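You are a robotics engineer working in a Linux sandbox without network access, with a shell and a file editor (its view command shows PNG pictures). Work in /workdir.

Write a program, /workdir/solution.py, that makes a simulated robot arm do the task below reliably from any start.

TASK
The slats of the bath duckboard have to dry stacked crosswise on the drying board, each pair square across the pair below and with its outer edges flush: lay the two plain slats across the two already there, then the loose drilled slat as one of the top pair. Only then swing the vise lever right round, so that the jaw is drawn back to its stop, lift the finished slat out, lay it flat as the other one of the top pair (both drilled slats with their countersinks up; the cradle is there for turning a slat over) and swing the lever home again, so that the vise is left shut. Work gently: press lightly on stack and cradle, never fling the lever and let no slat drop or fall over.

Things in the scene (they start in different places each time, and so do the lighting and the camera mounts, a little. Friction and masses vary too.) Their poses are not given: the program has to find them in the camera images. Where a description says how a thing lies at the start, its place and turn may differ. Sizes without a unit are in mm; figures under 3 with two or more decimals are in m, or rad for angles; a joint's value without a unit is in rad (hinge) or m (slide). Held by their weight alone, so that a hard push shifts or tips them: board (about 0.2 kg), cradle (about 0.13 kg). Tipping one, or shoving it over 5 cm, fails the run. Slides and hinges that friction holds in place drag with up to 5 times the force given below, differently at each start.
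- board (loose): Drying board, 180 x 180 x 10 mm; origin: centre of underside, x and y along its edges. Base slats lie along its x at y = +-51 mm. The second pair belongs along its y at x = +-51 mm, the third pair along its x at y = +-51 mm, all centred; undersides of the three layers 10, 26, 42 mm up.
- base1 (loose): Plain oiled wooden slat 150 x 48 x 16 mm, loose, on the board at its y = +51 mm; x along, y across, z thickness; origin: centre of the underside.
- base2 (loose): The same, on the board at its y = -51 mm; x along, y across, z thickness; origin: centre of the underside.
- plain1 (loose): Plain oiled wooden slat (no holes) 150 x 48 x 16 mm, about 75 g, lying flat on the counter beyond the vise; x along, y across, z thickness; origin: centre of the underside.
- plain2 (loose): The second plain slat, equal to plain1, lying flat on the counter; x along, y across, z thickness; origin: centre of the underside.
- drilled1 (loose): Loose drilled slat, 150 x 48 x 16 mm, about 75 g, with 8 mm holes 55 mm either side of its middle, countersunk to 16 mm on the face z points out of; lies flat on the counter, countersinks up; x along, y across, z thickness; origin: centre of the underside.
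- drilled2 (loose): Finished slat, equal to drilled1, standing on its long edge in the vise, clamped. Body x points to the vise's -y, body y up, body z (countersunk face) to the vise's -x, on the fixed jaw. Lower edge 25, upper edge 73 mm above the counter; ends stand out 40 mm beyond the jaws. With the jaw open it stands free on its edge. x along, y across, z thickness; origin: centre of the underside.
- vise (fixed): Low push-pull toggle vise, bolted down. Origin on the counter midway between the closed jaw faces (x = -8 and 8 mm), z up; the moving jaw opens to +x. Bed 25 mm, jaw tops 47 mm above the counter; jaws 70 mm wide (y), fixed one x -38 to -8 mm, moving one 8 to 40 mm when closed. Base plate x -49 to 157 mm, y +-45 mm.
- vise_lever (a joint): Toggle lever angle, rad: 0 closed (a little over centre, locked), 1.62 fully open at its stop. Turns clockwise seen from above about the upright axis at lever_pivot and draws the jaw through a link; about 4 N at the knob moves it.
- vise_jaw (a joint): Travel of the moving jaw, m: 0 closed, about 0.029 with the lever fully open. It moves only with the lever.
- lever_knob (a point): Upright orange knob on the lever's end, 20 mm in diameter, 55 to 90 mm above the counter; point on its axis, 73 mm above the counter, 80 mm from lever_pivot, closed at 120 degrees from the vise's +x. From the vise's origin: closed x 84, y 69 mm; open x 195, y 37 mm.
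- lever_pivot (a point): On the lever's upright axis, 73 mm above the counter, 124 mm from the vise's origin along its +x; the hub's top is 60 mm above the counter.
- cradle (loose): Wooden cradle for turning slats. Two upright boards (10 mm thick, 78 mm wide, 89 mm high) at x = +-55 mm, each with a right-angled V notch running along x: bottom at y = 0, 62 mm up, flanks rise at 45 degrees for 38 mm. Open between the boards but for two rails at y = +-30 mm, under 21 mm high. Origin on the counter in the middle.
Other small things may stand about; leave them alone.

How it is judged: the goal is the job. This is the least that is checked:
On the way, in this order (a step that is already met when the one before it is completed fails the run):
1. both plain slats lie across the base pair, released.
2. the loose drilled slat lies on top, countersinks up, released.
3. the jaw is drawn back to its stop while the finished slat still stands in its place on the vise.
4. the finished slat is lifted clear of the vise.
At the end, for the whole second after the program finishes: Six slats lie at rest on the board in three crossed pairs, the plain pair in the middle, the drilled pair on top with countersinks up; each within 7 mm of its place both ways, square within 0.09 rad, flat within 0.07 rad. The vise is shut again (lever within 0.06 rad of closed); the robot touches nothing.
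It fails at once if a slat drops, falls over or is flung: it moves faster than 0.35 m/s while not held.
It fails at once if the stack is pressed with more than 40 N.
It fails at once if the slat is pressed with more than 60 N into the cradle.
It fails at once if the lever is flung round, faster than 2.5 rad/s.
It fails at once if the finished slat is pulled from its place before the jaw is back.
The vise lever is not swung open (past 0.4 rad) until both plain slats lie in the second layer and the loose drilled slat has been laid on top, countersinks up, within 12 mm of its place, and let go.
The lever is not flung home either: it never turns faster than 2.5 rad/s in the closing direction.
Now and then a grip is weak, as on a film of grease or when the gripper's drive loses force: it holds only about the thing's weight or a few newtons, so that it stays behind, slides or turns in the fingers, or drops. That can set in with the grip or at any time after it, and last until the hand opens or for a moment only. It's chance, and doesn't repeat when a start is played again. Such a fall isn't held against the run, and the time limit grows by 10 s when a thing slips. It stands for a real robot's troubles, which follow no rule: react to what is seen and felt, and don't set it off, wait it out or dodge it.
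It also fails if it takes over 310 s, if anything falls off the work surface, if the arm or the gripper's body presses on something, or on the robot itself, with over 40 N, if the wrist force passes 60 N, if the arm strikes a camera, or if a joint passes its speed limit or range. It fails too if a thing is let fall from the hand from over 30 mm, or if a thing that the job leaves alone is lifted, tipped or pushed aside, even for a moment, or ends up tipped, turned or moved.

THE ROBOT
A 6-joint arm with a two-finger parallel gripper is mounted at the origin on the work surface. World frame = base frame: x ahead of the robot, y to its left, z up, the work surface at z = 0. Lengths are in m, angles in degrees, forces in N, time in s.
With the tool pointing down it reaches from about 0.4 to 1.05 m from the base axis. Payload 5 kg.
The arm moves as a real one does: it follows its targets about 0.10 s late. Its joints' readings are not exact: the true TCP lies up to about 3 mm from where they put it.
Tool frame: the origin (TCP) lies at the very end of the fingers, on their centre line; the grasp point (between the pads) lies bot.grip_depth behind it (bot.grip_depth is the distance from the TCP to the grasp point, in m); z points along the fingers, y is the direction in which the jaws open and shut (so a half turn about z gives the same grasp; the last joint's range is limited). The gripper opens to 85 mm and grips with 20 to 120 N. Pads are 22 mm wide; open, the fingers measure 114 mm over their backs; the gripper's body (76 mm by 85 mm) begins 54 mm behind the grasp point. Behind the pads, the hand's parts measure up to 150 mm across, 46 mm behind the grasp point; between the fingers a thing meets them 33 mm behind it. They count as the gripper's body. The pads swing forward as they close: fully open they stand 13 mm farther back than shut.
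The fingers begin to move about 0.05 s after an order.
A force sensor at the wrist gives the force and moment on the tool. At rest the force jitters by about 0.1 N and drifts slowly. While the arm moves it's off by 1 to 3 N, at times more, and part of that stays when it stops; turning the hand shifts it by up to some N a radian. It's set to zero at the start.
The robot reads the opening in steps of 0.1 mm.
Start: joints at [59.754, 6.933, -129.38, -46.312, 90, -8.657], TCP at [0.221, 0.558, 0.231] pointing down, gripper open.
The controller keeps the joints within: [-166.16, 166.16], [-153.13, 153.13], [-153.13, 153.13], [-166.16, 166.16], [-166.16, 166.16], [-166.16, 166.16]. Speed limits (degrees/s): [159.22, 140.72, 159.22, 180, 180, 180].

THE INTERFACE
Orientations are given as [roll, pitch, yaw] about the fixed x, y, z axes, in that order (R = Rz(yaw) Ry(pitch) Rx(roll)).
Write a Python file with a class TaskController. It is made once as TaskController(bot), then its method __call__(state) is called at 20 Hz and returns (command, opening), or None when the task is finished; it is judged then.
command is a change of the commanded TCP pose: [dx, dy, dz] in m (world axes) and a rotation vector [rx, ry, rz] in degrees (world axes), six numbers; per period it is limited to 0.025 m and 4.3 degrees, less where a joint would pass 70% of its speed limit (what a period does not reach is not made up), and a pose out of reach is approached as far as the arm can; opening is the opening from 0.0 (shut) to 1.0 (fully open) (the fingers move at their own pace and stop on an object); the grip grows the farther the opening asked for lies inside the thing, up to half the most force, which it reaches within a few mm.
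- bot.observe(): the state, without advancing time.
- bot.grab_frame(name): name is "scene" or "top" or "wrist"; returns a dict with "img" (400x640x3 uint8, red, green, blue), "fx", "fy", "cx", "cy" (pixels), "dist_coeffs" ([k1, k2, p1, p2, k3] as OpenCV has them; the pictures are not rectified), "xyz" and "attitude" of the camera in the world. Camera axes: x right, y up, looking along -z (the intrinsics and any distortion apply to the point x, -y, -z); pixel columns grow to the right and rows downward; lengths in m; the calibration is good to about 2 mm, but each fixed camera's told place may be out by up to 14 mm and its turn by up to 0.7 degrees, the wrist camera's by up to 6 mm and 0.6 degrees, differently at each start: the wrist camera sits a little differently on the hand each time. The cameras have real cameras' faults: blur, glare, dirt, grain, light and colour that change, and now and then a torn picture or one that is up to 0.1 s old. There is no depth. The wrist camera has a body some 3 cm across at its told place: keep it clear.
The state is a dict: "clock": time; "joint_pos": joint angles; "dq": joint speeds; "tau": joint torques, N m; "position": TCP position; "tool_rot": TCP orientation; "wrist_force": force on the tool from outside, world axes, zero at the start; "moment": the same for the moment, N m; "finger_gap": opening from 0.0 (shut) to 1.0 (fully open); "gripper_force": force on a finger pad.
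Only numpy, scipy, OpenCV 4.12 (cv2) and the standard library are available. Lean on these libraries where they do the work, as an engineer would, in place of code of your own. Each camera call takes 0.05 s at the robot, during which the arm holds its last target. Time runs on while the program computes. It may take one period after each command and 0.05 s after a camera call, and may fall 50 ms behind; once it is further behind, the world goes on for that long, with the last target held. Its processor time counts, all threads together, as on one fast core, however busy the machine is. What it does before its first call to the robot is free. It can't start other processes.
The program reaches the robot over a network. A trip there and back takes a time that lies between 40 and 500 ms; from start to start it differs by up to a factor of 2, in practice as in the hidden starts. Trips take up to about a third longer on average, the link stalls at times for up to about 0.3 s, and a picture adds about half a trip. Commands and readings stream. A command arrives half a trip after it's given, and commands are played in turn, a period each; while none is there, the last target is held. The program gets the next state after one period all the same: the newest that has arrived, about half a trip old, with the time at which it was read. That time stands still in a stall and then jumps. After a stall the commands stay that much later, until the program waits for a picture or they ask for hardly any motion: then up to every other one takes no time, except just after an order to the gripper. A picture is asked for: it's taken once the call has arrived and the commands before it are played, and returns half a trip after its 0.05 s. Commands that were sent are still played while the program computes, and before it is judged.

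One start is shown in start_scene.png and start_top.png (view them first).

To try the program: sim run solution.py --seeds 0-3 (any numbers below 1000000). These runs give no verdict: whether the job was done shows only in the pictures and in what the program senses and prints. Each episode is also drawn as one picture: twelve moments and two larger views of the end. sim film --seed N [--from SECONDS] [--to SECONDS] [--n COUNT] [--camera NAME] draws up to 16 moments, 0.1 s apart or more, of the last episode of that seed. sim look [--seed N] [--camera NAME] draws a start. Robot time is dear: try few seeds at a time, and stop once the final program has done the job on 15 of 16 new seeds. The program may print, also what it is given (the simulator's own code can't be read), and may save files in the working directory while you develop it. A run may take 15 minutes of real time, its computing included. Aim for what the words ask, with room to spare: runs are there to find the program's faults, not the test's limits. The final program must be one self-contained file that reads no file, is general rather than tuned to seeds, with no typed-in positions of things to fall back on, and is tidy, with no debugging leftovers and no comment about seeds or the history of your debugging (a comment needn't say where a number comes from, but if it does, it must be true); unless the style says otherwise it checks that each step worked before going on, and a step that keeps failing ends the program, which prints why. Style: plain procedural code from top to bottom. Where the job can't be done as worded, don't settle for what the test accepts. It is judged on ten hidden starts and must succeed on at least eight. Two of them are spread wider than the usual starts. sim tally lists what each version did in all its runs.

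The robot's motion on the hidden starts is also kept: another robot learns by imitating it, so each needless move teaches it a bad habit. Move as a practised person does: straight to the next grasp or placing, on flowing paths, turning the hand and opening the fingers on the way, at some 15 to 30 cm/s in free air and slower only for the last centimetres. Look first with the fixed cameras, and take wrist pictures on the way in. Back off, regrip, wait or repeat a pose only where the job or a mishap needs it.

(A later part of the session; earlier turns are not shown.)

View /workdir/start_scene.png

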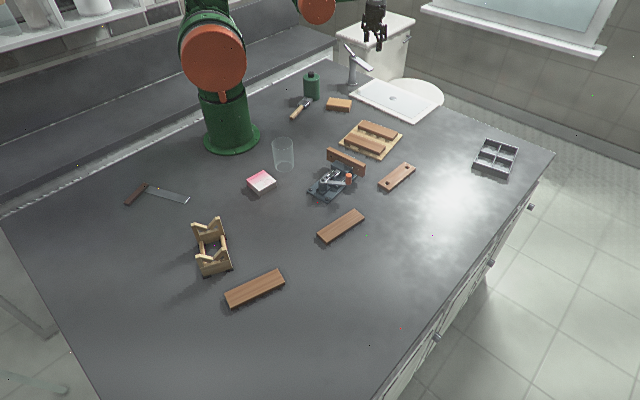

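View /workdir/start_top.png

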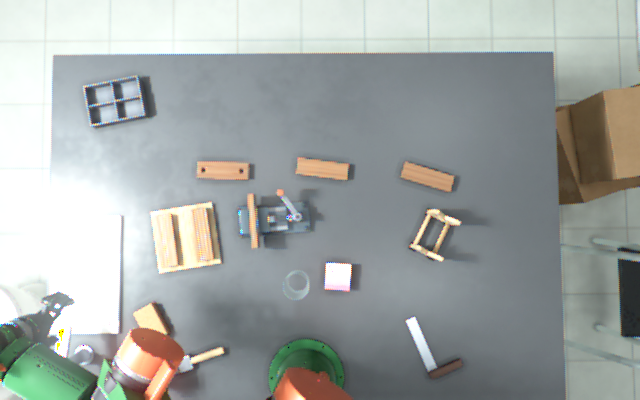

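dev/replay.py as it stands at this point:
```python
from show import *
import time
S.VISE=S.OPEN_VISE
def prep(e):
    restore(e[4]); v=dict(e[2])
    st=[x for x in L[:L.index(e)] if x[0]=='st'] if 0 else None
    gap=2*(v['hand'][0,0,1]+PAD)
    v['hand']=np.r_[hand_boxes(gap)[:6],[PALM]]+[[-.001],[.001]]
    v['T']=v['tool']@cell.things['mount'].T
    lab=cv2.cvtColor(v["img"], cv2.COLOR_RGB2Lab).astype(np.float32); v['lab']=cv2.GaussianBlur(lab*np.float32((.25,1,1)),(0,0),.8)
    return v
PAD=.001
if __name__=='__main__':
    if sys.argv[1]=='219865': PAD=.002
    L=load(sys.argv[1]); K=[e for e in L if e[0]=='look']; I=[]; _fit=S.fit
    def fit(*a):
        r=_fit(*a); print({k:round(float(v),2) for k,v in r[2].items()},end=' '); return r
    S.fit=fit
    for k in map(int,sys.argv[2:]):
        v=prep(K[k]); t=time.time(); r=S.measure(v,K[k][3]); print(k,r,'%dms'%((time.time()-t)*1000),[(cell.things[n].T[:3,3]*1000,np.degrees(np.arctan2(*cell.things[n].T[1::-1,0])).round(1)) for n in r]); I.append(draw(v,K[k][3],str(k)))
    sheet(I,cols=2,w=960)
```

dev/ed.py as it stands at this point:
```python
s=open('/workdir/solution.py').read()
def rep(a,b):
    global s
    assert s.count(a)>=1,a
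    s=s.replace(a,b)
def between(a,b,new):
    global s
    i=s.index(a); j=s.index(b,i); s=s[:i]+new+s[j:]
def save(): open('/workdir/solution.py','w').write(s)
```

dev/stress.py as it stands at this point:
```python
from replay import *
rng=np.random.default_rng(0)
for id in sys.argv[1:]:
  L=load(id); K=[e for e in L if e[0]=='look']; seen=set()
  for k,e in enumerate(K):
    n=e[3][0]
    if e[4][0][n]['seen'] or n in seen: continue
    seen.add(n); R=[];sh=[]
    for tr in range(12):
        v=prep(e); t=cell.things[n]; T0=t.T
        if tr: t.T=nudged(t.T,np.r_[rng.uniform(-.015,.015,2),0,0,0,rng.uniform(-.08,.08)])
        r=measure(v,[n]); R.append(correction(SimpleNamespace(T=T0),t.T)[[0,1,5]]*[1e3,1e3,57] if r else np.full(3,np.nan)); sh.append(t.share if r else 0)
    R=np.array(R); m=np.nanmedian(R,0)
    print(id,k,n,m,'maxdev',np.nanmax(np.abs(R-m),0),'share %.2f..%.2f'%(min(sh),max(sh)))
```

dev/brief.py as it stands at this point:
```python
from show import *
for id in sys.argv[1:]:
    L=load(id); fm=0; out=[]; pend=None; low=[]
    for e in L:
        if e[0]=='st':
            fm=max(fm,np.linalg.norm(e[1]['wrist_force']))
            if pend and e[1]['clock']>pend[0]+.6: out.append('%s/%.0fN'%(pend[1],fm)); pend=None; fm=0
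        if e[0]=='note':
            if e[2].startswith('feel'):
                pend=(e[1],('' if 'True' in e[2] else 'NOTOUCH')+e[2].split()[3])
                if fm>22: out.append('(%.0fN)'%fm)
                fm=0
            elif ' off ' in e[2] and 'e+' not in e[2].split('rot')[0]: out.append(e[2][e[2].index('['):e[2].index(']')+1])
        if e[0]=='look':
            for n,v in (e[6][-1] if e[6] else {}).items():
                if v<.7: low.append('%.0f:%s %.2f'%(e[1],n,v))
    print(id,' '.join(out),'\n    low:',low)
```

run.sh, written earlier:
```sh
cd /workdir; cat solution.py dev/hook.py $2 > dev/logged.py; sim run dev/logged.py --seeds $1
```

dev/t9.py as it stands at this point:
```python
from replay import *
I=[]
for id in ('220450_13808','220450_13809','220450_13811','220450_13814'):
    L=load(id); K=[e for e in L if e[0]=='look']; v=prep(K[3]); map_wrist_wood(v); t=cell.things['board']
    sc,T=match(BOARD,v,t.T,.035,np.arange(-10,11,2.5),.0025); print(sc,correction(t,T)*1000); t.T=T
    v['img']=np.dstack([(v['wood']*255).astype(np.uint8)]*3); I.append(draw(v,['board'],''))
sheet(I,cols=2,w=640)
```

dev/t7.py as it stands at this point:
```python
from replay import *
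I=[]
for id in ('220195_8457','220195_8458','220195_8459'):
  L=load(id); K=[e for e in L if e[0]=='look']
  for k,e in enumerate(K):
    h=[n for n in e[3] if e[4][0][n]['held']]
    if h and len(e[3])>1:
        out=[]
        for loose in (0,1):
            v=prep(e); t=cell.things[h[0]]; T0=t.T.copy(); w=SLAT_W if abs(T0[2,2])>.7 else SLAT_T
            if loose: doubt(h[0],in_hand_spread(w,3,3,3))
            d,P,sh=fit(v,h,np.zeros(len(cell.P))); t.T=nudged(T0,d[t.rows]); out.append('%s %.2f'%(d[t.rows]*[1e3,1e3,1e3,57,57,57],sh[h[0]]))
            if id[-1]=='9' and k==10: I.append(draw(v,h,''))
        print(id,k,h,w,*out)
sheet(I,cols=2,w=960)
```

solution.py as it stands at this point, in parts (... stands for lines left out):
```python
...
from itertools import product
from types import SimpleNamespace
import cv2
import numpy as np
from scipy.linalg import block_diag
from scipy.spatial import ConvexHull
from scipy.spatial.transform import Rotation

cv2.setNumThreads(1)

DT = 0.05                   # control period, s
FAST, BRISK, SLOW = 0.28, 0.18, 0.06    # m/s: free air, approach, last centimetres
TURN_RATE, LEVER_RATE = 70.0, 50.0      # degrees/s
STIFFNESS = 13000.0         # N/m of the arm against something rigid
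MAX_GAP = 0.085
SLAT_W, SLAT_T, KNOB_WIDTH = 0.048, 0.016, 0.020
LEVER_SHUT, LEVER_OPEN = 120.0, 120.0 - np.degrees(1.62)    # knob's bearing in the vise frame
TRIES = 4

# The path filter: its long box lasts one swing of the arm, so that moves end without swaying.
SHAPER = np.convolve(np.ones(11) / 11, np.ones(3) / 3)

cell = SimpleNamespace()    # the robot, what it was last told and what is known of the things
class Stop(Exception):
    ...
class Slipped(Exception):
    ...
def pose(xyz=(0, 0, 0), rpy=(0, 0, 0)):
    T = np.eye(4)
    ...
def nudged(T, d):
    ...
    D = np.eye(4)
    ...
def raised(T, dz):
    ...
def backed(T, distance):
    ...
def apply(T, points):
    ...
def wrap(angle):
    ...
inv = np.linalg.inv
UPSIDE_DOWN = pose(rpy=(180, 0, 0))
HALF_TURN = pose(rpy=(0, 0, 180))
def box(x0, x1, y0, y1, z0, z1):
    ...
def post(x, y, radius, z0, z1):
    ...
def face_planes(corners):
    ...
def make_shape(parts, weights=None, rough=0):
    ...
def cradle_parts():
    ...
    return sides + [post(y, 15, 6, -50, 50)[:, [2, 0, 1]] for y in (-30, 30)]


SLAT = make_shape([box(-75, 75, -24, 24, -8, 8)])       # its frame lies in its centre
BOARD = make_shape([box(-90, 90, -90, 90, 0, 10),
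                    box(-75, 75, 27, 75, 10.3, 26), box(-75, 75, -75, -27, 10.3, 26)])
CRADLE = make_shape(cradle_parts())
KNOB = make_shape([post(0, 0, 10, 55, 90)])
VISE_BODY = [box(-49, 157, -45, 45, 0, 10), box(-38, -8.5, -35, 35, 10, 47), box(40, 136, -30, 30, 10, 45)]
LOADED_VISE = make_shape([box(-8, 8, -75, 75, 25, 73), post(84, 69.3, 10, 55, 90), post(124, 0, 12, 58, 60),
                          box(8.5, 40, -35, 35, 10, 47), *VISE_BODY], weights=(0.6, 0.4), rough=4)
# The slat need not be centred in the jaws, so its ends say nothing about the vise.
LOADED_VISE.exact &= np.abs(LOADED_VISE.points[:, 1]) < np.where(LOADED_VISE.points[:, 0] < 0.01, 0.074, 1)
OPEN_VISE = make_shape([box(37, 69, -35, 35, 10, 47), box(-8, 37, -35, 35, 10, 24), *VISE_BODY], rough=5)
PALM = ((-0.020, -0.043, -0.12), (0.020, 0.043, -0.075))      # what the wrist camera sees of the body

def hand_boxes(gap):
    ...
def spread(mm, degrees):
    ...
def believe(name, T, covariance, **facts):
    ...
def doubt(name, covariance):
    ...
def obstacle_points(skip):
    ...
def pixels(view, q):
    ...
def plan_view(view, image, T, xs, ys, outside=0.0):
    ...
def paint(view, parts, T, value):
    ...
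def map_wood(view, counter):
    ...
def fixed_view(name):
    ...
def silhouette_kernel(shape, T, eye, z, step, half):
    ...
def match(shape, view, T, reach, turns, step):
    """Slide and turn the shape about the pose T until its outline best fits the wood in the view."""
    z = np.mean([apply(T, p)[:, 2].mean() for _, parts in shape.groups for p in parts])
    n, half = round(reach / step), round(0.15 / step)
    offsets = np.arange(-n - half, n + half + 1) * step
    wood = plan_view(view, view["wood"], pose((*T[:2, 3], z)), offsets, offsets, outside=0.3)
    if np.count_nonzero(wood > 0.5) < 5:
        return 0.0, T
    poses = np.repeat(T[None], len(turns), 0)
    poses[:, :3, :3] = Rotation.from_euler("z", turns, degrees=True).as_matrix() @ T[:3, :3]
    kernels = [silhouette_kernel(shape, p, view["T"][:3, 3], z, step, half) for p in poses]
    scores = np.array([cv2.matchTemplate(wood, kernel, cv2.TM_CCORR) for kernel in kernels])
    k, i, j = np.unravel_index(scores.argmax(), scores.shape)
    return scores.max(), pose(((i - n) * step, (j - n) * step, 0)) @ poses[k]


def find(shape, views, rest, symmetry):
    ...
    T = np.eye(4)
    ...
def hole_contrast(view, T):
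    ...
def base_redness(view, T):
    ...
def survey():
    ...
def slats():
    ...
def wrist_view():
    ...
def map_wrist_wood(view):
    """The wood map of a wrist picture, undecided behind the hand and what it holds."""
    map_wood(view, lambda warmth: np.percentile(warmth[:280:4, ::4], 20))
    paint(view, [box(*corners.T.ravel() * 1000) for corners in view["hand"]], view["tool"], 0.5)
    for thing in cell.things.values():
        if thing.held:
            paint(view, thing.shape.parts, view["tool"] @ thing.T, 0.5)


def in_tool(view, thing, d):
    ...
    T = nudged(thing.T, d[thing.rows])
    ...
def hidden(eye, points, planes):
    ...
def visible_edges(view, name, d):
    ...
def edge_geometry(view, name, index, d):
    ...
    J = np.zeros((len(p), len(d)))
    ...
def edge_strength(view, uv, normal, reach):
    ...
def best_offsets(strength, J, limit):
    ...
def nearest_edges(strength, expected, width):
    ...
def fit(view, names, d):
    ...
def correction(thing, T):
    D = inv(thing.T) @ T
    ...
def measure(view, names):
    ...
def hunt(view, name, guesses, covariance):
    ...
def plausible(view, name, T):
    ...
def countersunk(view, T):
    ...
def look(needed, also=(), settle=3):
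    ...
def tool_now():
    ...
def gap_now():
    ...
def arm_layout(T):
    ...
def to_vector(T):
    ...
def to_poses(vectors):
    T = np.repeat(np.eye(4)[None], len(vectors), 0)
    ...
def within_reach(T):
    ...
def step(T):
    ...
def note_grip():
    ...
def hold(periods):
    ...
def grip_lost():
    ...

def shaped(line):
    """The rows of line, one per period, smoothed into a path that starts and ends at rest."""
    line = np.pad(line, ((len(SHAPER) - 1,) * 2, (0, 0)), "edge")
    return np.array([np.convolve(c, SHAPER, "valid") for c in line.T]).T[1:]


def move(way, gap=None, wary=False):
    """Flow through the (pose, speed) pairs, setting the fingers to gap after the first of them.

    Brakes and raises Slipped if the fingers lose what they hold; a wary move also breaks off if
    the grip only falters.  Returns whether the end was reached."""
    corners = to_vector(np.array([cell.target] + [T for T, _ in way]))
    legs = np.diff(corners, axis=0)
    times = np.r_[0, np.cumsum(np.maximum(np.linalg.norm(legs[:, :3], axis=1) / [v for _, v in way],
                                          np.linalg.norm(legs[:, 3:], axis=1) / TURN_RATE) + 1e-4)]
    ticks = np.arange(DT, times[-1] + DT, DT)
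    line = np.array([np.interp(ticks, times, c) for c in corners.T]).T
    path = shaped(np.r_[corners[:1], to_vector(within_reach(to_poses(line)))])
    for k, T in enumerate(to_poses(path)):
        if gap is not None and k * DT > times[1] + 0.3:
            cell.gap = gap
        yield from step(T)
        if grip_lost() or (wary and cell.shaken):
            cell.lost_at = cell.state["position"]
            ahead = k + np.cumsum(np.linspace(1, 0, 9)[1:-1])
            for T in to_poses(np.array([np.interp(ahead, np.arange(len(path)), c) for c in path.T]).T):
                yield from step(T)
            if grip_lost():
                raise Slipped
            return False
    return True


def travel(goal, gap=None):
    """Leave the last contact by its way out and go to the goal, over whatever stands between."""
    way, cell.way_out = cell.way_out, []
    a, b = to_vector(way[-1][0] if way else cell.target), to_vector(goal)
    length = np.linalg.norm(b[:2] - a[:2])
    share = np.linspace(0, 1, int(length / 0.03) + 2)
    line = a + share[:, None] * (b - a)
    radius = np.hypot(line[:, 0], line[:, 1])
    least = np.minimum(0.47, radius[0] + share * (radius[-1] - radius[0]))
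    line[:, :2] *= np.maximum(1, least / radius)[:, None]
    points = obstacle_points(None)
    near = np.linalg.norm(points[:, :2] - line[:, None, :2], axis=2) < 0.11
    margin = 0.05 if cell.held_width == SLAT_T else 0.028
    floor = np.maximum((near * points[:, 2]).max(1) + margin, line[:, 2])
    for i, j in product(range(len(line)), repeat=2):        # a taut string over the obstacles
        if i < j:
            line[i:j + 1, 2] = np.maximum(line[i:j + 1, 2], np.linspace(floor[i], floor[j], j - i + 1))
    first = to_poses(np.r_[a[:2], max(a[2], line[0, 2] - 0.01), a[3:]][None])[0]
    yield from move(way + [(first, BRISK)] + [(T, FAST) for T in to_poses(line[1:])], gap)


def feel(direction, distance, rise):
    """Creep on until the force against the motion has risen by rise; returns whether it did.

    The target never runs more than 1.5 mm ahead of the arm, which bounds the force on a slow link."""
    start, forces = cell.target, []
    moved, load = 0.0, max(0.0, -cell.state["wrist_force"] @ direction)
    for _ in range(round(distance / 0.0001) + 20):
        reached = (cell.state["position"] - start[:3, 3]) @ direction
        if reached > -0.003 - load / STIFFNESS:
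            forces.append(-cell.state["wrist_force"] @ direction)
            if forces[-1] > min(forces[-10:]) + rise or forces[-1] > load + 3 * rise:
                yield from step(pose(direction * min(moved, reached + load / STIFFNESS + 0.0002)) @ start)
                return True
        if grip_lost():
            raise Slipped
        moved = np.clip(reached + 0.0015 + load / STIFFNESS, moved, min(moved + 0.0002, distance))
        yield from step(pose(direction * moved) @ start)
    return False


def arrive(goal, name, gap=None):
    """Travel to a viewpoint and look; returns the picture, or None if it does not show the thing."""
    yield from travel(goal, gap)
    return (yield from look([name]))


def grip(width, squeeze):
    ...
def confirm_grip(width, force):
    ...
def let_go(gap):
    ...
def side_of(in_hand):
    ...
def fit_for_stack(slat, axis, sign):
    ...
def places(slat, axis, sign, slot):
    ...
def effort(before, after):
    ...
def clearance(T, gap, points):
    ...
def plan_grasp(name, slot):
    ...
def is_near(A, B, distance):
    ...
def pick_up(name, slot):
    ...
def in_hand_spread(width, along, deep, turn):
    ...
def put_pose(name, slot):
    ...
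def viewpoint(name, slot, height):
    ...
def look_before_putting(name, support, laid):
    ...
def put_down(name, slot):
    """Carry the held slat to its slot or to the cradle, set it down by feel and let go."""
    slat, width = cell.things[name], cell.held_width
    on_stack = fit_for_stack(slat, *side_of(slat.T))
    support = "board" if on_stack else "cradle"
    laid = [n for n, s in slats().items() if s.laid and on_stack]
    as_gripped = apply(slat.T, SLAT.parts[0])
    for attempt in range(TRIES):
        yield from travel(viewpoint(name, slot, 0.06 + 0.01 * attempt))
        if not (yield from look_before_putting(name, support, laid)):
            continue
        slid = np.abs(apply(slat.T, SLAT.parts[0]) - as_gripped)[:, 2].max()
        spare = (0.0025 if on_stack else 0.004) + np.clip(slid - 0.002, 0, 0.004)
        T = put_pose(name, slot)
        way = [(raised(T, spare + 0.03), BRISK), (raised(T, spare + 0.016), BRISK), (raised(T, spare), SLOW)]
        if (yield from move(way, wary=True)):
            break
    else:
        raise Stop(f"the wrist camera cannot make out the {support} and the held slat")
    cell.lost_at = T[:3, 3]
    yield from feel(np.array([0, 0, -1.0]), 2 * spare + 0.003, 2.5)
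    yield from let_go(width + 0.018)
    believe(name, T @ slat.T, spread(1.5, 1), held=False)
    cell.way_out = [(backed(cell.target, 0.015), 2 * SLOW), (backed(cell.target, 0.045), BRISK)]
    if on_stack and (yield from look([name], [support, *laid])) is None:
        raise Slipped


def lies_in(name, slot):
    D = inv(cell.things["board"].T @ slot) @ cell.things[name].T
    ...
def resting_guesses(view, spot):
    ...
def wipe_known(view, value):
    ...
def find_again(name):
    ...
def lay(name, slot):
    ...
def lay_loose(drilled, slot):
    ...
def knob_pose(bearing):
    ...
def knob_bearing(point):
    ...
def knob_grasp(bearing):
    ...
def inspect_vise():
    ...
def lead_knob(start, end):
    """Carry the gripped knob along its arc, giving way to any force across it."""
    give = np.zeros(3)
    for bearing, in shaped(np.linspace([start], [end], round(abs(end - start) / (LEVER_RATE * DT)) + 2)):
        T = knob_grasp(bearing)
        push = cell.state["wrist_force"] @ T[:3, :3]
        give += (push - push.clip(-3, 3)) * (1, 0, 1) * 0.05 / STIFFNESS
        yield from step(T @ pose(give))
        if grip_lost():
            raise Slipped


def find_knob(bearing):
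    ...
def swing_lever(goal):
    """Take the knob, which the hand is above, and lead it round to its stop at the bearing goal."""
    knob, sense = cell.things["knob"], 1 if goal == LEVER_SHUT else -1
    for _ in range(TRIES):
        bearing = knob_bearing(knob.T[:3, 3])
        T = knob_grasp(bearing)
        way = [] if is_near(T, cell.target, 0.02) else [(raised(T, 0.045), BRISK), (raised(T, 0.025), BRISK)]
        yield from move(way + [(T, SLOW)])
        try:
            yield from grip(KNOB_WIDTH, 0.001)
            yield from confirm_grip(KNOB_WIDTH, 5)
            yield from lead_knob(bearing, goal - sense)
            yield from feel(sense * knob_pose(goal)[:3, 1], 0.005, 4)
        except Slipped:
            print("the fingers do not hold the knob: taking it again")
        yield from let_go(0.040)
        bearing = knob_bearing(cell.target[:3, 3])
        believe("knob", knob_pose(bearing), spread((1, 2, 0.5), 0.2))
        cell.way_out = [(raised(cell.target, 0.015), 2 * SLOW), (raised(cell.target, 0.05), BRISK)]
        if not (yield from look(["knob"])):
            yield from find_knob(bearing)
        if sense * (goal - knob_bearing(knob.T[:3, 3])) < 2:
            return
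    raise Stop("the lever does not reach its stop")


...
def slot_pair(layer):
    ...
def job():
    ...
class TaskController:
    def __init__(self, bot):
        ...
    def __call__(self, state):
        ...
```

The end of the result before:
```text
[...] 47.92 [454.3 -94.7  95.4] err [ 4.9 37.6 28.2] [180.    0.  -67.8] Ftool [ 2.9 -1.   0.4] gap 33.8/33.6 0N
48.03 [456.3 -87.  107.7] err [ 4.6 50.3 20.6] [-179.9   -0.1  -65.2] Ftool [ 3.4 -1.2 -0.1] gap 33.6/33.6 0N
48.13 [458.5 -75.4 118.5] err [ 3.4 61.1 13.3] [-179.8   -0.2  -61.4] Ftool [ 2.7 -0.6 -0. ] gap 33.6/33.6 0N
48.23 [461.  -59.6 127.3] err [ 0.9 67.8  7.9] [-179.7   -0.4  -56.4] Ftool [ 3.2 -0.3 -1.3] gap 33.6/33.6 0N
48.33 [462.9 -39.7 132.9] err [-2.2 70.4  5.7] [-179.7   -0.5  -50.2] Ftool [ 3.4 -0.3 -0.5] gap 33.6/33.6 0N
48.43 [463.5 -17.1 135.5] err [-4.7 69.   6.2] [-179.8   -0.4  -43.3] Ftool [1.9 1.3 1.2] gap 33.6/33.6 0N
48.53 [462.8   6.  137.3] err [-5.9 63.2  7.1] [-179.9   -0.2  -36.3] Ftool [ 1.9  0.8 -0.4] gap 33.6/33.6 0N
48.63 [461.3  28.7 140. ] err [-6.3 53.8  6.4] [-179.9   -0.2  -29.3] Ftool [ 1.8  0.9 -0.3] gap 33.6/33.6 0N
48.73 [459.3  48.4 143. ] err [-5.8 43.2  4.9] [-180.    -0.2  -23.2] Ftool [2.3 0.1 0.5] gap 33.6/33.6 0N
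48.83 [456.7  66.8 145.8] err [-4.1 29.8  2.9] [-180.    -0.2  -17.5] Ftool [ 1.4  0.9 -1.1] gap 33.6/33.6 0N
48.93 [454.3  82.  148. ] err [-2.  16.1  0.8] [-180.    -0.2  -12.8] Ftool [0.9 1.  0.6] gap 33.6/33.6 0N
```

```bash
cd /workdir/dev; cat > t10.py <<'E'
from replay import *
I=[]
for id in ('220450_13808','220195_8457','220195_8458'):
    L=load(id); K=[e for e in L if e[0]=='look']
    for e in K:
        if e[3]==['knob']:
            v=prep(e); t=cell.things['knob']; d,P,sh=fit(v,['knob'],np.zeros(len(cell.P))); t.T=nudged(t.T,d[t.rows]); im=draw(v,['knob'],'')[300:700,500:900].copy()
            cv2.putText(im,'%.2f %.1f'%(sh['knob'],knob_bearing(t.T[:3,3])),(5,30),0,1,(0,255,255),2); I.append(im)
L=load('220450_13809'); K=[e for e in L if e[0]=='look']; rng=np.random.default_rng(1)
for tr in range(10):
    v=prep(K[3]); t=cell.things['board']; T0=t.T; t.T=nudged(t.T,np.r_[rng.uniform(-.015,.015,2),0,0,0,rng.uniform(-.08,.08)]); map_wrist_wood(v)
    sc,T=match(BOARD,v,t.T,.035,np.arange(-10,11,2.5),.0025); print(sc,correction(SimpleNamespace(T=T0),T)*1000,measure(v,['board']))
I+=[I[0]*0]*(-len(I)%5)
cv2.imwrite('../m.png',np.vstack([np.hstack(I[k:k+5]) for k in range(0,len(I),5)]))
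E
python3 t10.py
```

View /workdir/m.png

```text
0.3377336 [  -1.3    5.8    0.     0.     0.  -100.6] []
0.3354619 [ -0.3   5.5   0.    0.    0.  -99.5] []
0.33489087 [  1.8   1.5   0.    0.    0.  -35.7] ['board']
0.33576378 [ -1.2   4.    0.    0.    0.  -81.2] []
0.33864293 [  0.4   4.2   0.    0.    0.  -75.1] []
0.3393727 [  -0.5    4.2    0.     0.     0.  -102.8] ['board']
0.33826914 [  -2.8    6.1    0.     0.     0.  -134.5] []
0.3368186 [ -2.1   5.1   0.    0.    0.  -97.6] []
0.3363608 [  1.9   0.4   0.    0.    0.  -37. ] ['board']
0.33648756 [ -0.6   3.    0.    0.    0.  -99.3] []
```

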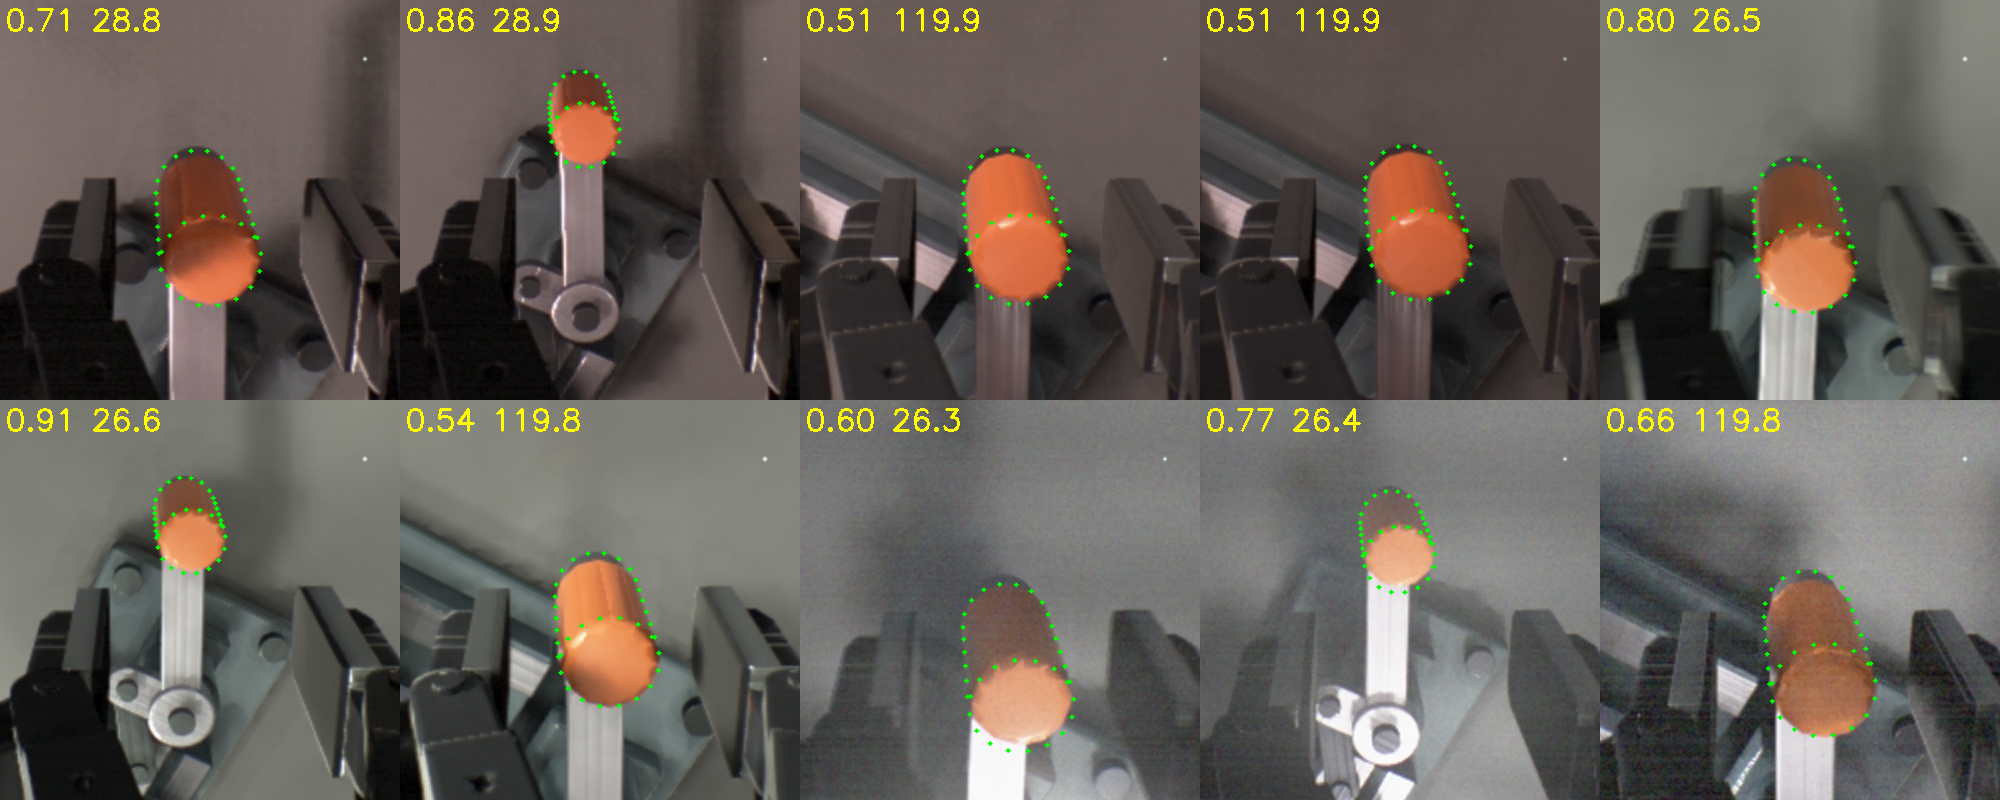

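```bash
cd /workdir/dev; python3 - <<'E'
from ed import *
rep("offsets, offsets, outside=0.3)","offsets, offsets, outside=0.2)")
rep('''for kernel in kernels])
''','''for kernel in kernels])
    if "hand" in view:      # an outline loses little by passing behind the hand
        covered = (wood == COVERED).astype(np.float32)
        scores += [0.35 * cv2.matchTemplate(covered, np.abs(kernel), cv2.TM_CCORR) for kernel in kernels]
''')
rep('view["tool"], 0.5)','view["tool"], COVERED)'); rep('@ thing.T, 0.5)','@ thing.T, COVERED)')
rep("TRIES = 4\n","COVERED = 0.5               # value of the wood map where the hand hides the scene\nTRIES = 4\n")
rep("post(0, 0, 10, 55, 90)])","post(0, 0, 9.8, 58, 89)])        # less its rounded ends")
rep("post(84, 69.3, 10, 55, 90)","post(84, 69.3, 9.8, 58, 89)")
rep("def feel(direction, distance, rise):","def feel(direction, distance, rise, lead):")
rep("more than 1.5 mm ahead of the arm","more than lead ahead of the arm")
between("    moved, load = 0.0","def arrive",'''    moved, load = 0.0, -cell.state["wrist_force"] @ direction
    for _ in range(round(distance / 0.0002) + 20):
        reached = (cell.state["position"] - start[:3, 3]) @ direction
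        if reached > -2 * lead:
            forces.append(-cell.state["wrist_force"] @ direction)
            if forces[-1] > min(forces[-10:]) + rise or forces[-1] > load + 3 * rise:
                yield from step(pose(direction * min(moved, reached + lead / 4)) @ start)
                return True
        if grip_lost():
            raise Slipped
        moved = np.clip(reached + lead, moved, min(moved + 0.0002, distance))
        yield from step(pose(direction * moved) @ start)
    return False


''')
rep("2 * spare + 0.003, 2.5)","2 * spare + 0.003, 2.5, 0.0016)")
rep("lead_knob(bearing, goal - sense)","lead_knob(bearing, goal - 0.3 * sense)")
rep("0.005, 4)","0.006, 3.5, 0.006)")
rep("def move(way, gap=None, wary=False):","def move(way, gap=None, clear_at=0, wary=False):")
rep("setting the fingers to gap after the first of them.","setting the fingers to gap after clear_at of them.")
rep("k * DT > times[1] + 0.3:","k >= min(times[clear_at] / DT + 6, len(path) - 4):")
rep("to_poses(line[1:])], gap)","to_poses(line[1:])], gap, len(way))")
rep("STIFFNESS = 13000.0         # N/m of the arm against something rigid\n","")
rep("(1, 0, 1) * 0.05 / STIFFNESS","(1, 0, 1) * LEVER_GIVE")
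rep("MAX_GAP = 0.085\n","LEVER_GIVE = 5e-6           # m per period and N of force across the knob's way\nMAX_GAP = 0.085\n")
save()
E
python3 stress.py 220450_13808 220450_13809 220450_13811 220450_13814 220195_8457 220195_8458 | grep -v "slat"; python3 t10.py | head -3
cat > go.sh <<'E'
cd /workdir; bash dev/run.sh $1 $2 > out.txt 2>&1; cat out.txt >> allruns.txt; grep -v -e drawn -e printed out.txt | sed 's/peaks (.*): /peaks /'; cd dev; python3 brief.py $(grep ' log ' ../out.txt | awk '{print $2}')
E
bash go.sh 7,8,12,16
```

```text
220450_13808 3 board [-0.1  3.3 -0.4] maxdev [0.1 0.5 0. ] share 0.89..0.91
220450_13808 15 vise [ 1.2  4.2 -1.3] maxdev [0.3 0.3 0.1] share 0.90..0.93
220450_13808 20 cradle [-5.3  1.4 -0.3] maxdev [0.2 0.3 0. ] share 0.90..0.91
220450_13809 3 board [ 3.6 -5.5  0.7] maxdev [0.2 0.5 0.1] share 0.98..0.98
220450_13811 3 board [-5.6  4.2  1.9] maxdev [0.2 0.5 0. ] share 0.96..0.96
220450_13814 3 board [ 7.  -5.   0.4] maxdev [0.2 0.5 0. ] share 0.87..0.89
220195_8457 2 board [-5.   3.7  0.7] maxdev [0.1 0.3 0. ] share 0.92..0.92
220195_8457 12 vise [ 2.2 -3.5  2.1] maxdev [0.3 0.3 0.1] share 0.89..0.92
220195_8457 16 cradle [-3.  -1.7 -0.2] maxdev [0.4 0.3 0. ] share 0.91..0.92
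220195_8458 2 board [ 4.7  0.5 -2.2] maxdev [0.1 0.4 0.1] share 0.93..0.93
220195_8458 12 vise [ 0.5  3.8 -0.8] maxdev [0.4 0.3 0.1] share 0.91..0.95
220195_8458 16 cradle [ 3.   3.1 -1.4] maxdev [0.4 0.3 0. ] share 0.85..0.88
0.77311194 [ 5.  -6.1  0.   0.   0.  30.3] ['board']
0.76917315 [ 6.  -6.4  0.   0.   0.  31.4] ['board']
0.76888204 [ 5.1 -5.7  0.   0.   0.   7.9] ['board']
seed 7: ran (82.53 s, 1.33 s of it while the program computed)
  peaks {'wrist_N': 35.34, 'joint_speed': 0.46}
    log 220882_19824
    done: six slats are stacked and the vise is shut
seed 8: ran (75.23 s, 1.37 s of it while the program computed)
  peaks {'wrist_N': 33.86, 'joint_speed': 0.39}
    log 220882_19825
    done: six slats are stacked and the vise is shut
seed 12: ran (82.69 s, 1.33 s of it while the program computed)
  peaks {'wrist_N': 28.81, 'joint_speed': 0.52}
    log 220882_19827
    finished slat is not where it should be: looking for it
    done: six slats are stacked and the vise is shut
seed 16: ran (76.78 s, 1.39 s of it while the program computed)
  peaks {'wrist_N': 33.76, 'joint_speed': 0.44}
    log 220882_19826
    done: six slats are stacked and the vise is shut
4 run
220882_19824 [ 0.8 -1.4 -0. ] 3.3/22N [ 0.6 -0.7 -0.6] 3.1/9N [0.8 0.8 1.6] 0.5/19N (28N) 0.1/17N [ -32.2 -723.9   33.8] 2.5/22N [0.9 0.4 0.9] 0.7/18N (30N) -0.0/36N 
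    low: ['39:slat 1 0.66', '68:slat 1 0.67', '71:slat 2 0.69']
220882_19825 [-0.1 -1.1 -1. ] 2.8/26N [ 0.1 -1.2 -0.3] 3.0/19N [1.  0.4 1.5] 0.4/19N (25N) 0.9/35N [ -21.9 -571.6   34.3] 2.7/24N [0.6 0.3 1.1] 0.5/18N (27N) 0.3/26N 
    low: []
220882_19827 [-0.2  0.2 -0.9] 2.7/10N [-0.6  0.8 -1.6] 2.6/12N [ 0.1 -1.1  1.8] 0.0/4N (24N) -0.0/16N [-18.4 179.6  -1. ] [-96.7 704.7  33.4] 2.8/16N [-0.3 -0.2  2.3] 0.8/13N (29N) 0.3/15N 
    low: ['69:slat 3 0.65']
220882_19826 [-0.7 -0.2 -1.6] 2.3/5N [-0.5  1.2 -0.8] 3.0/25N [-1.6  0.1  2. ] 0.0/27N (22N) 0.5/26N [-33.6 608.2  32.9] 2.2/14N [-0.9  0.4  2.1] 0.3/12N (28N) 0.6/27N 
    low: ['14:slat 3 0.65', '63:slat 1 0.65']
```

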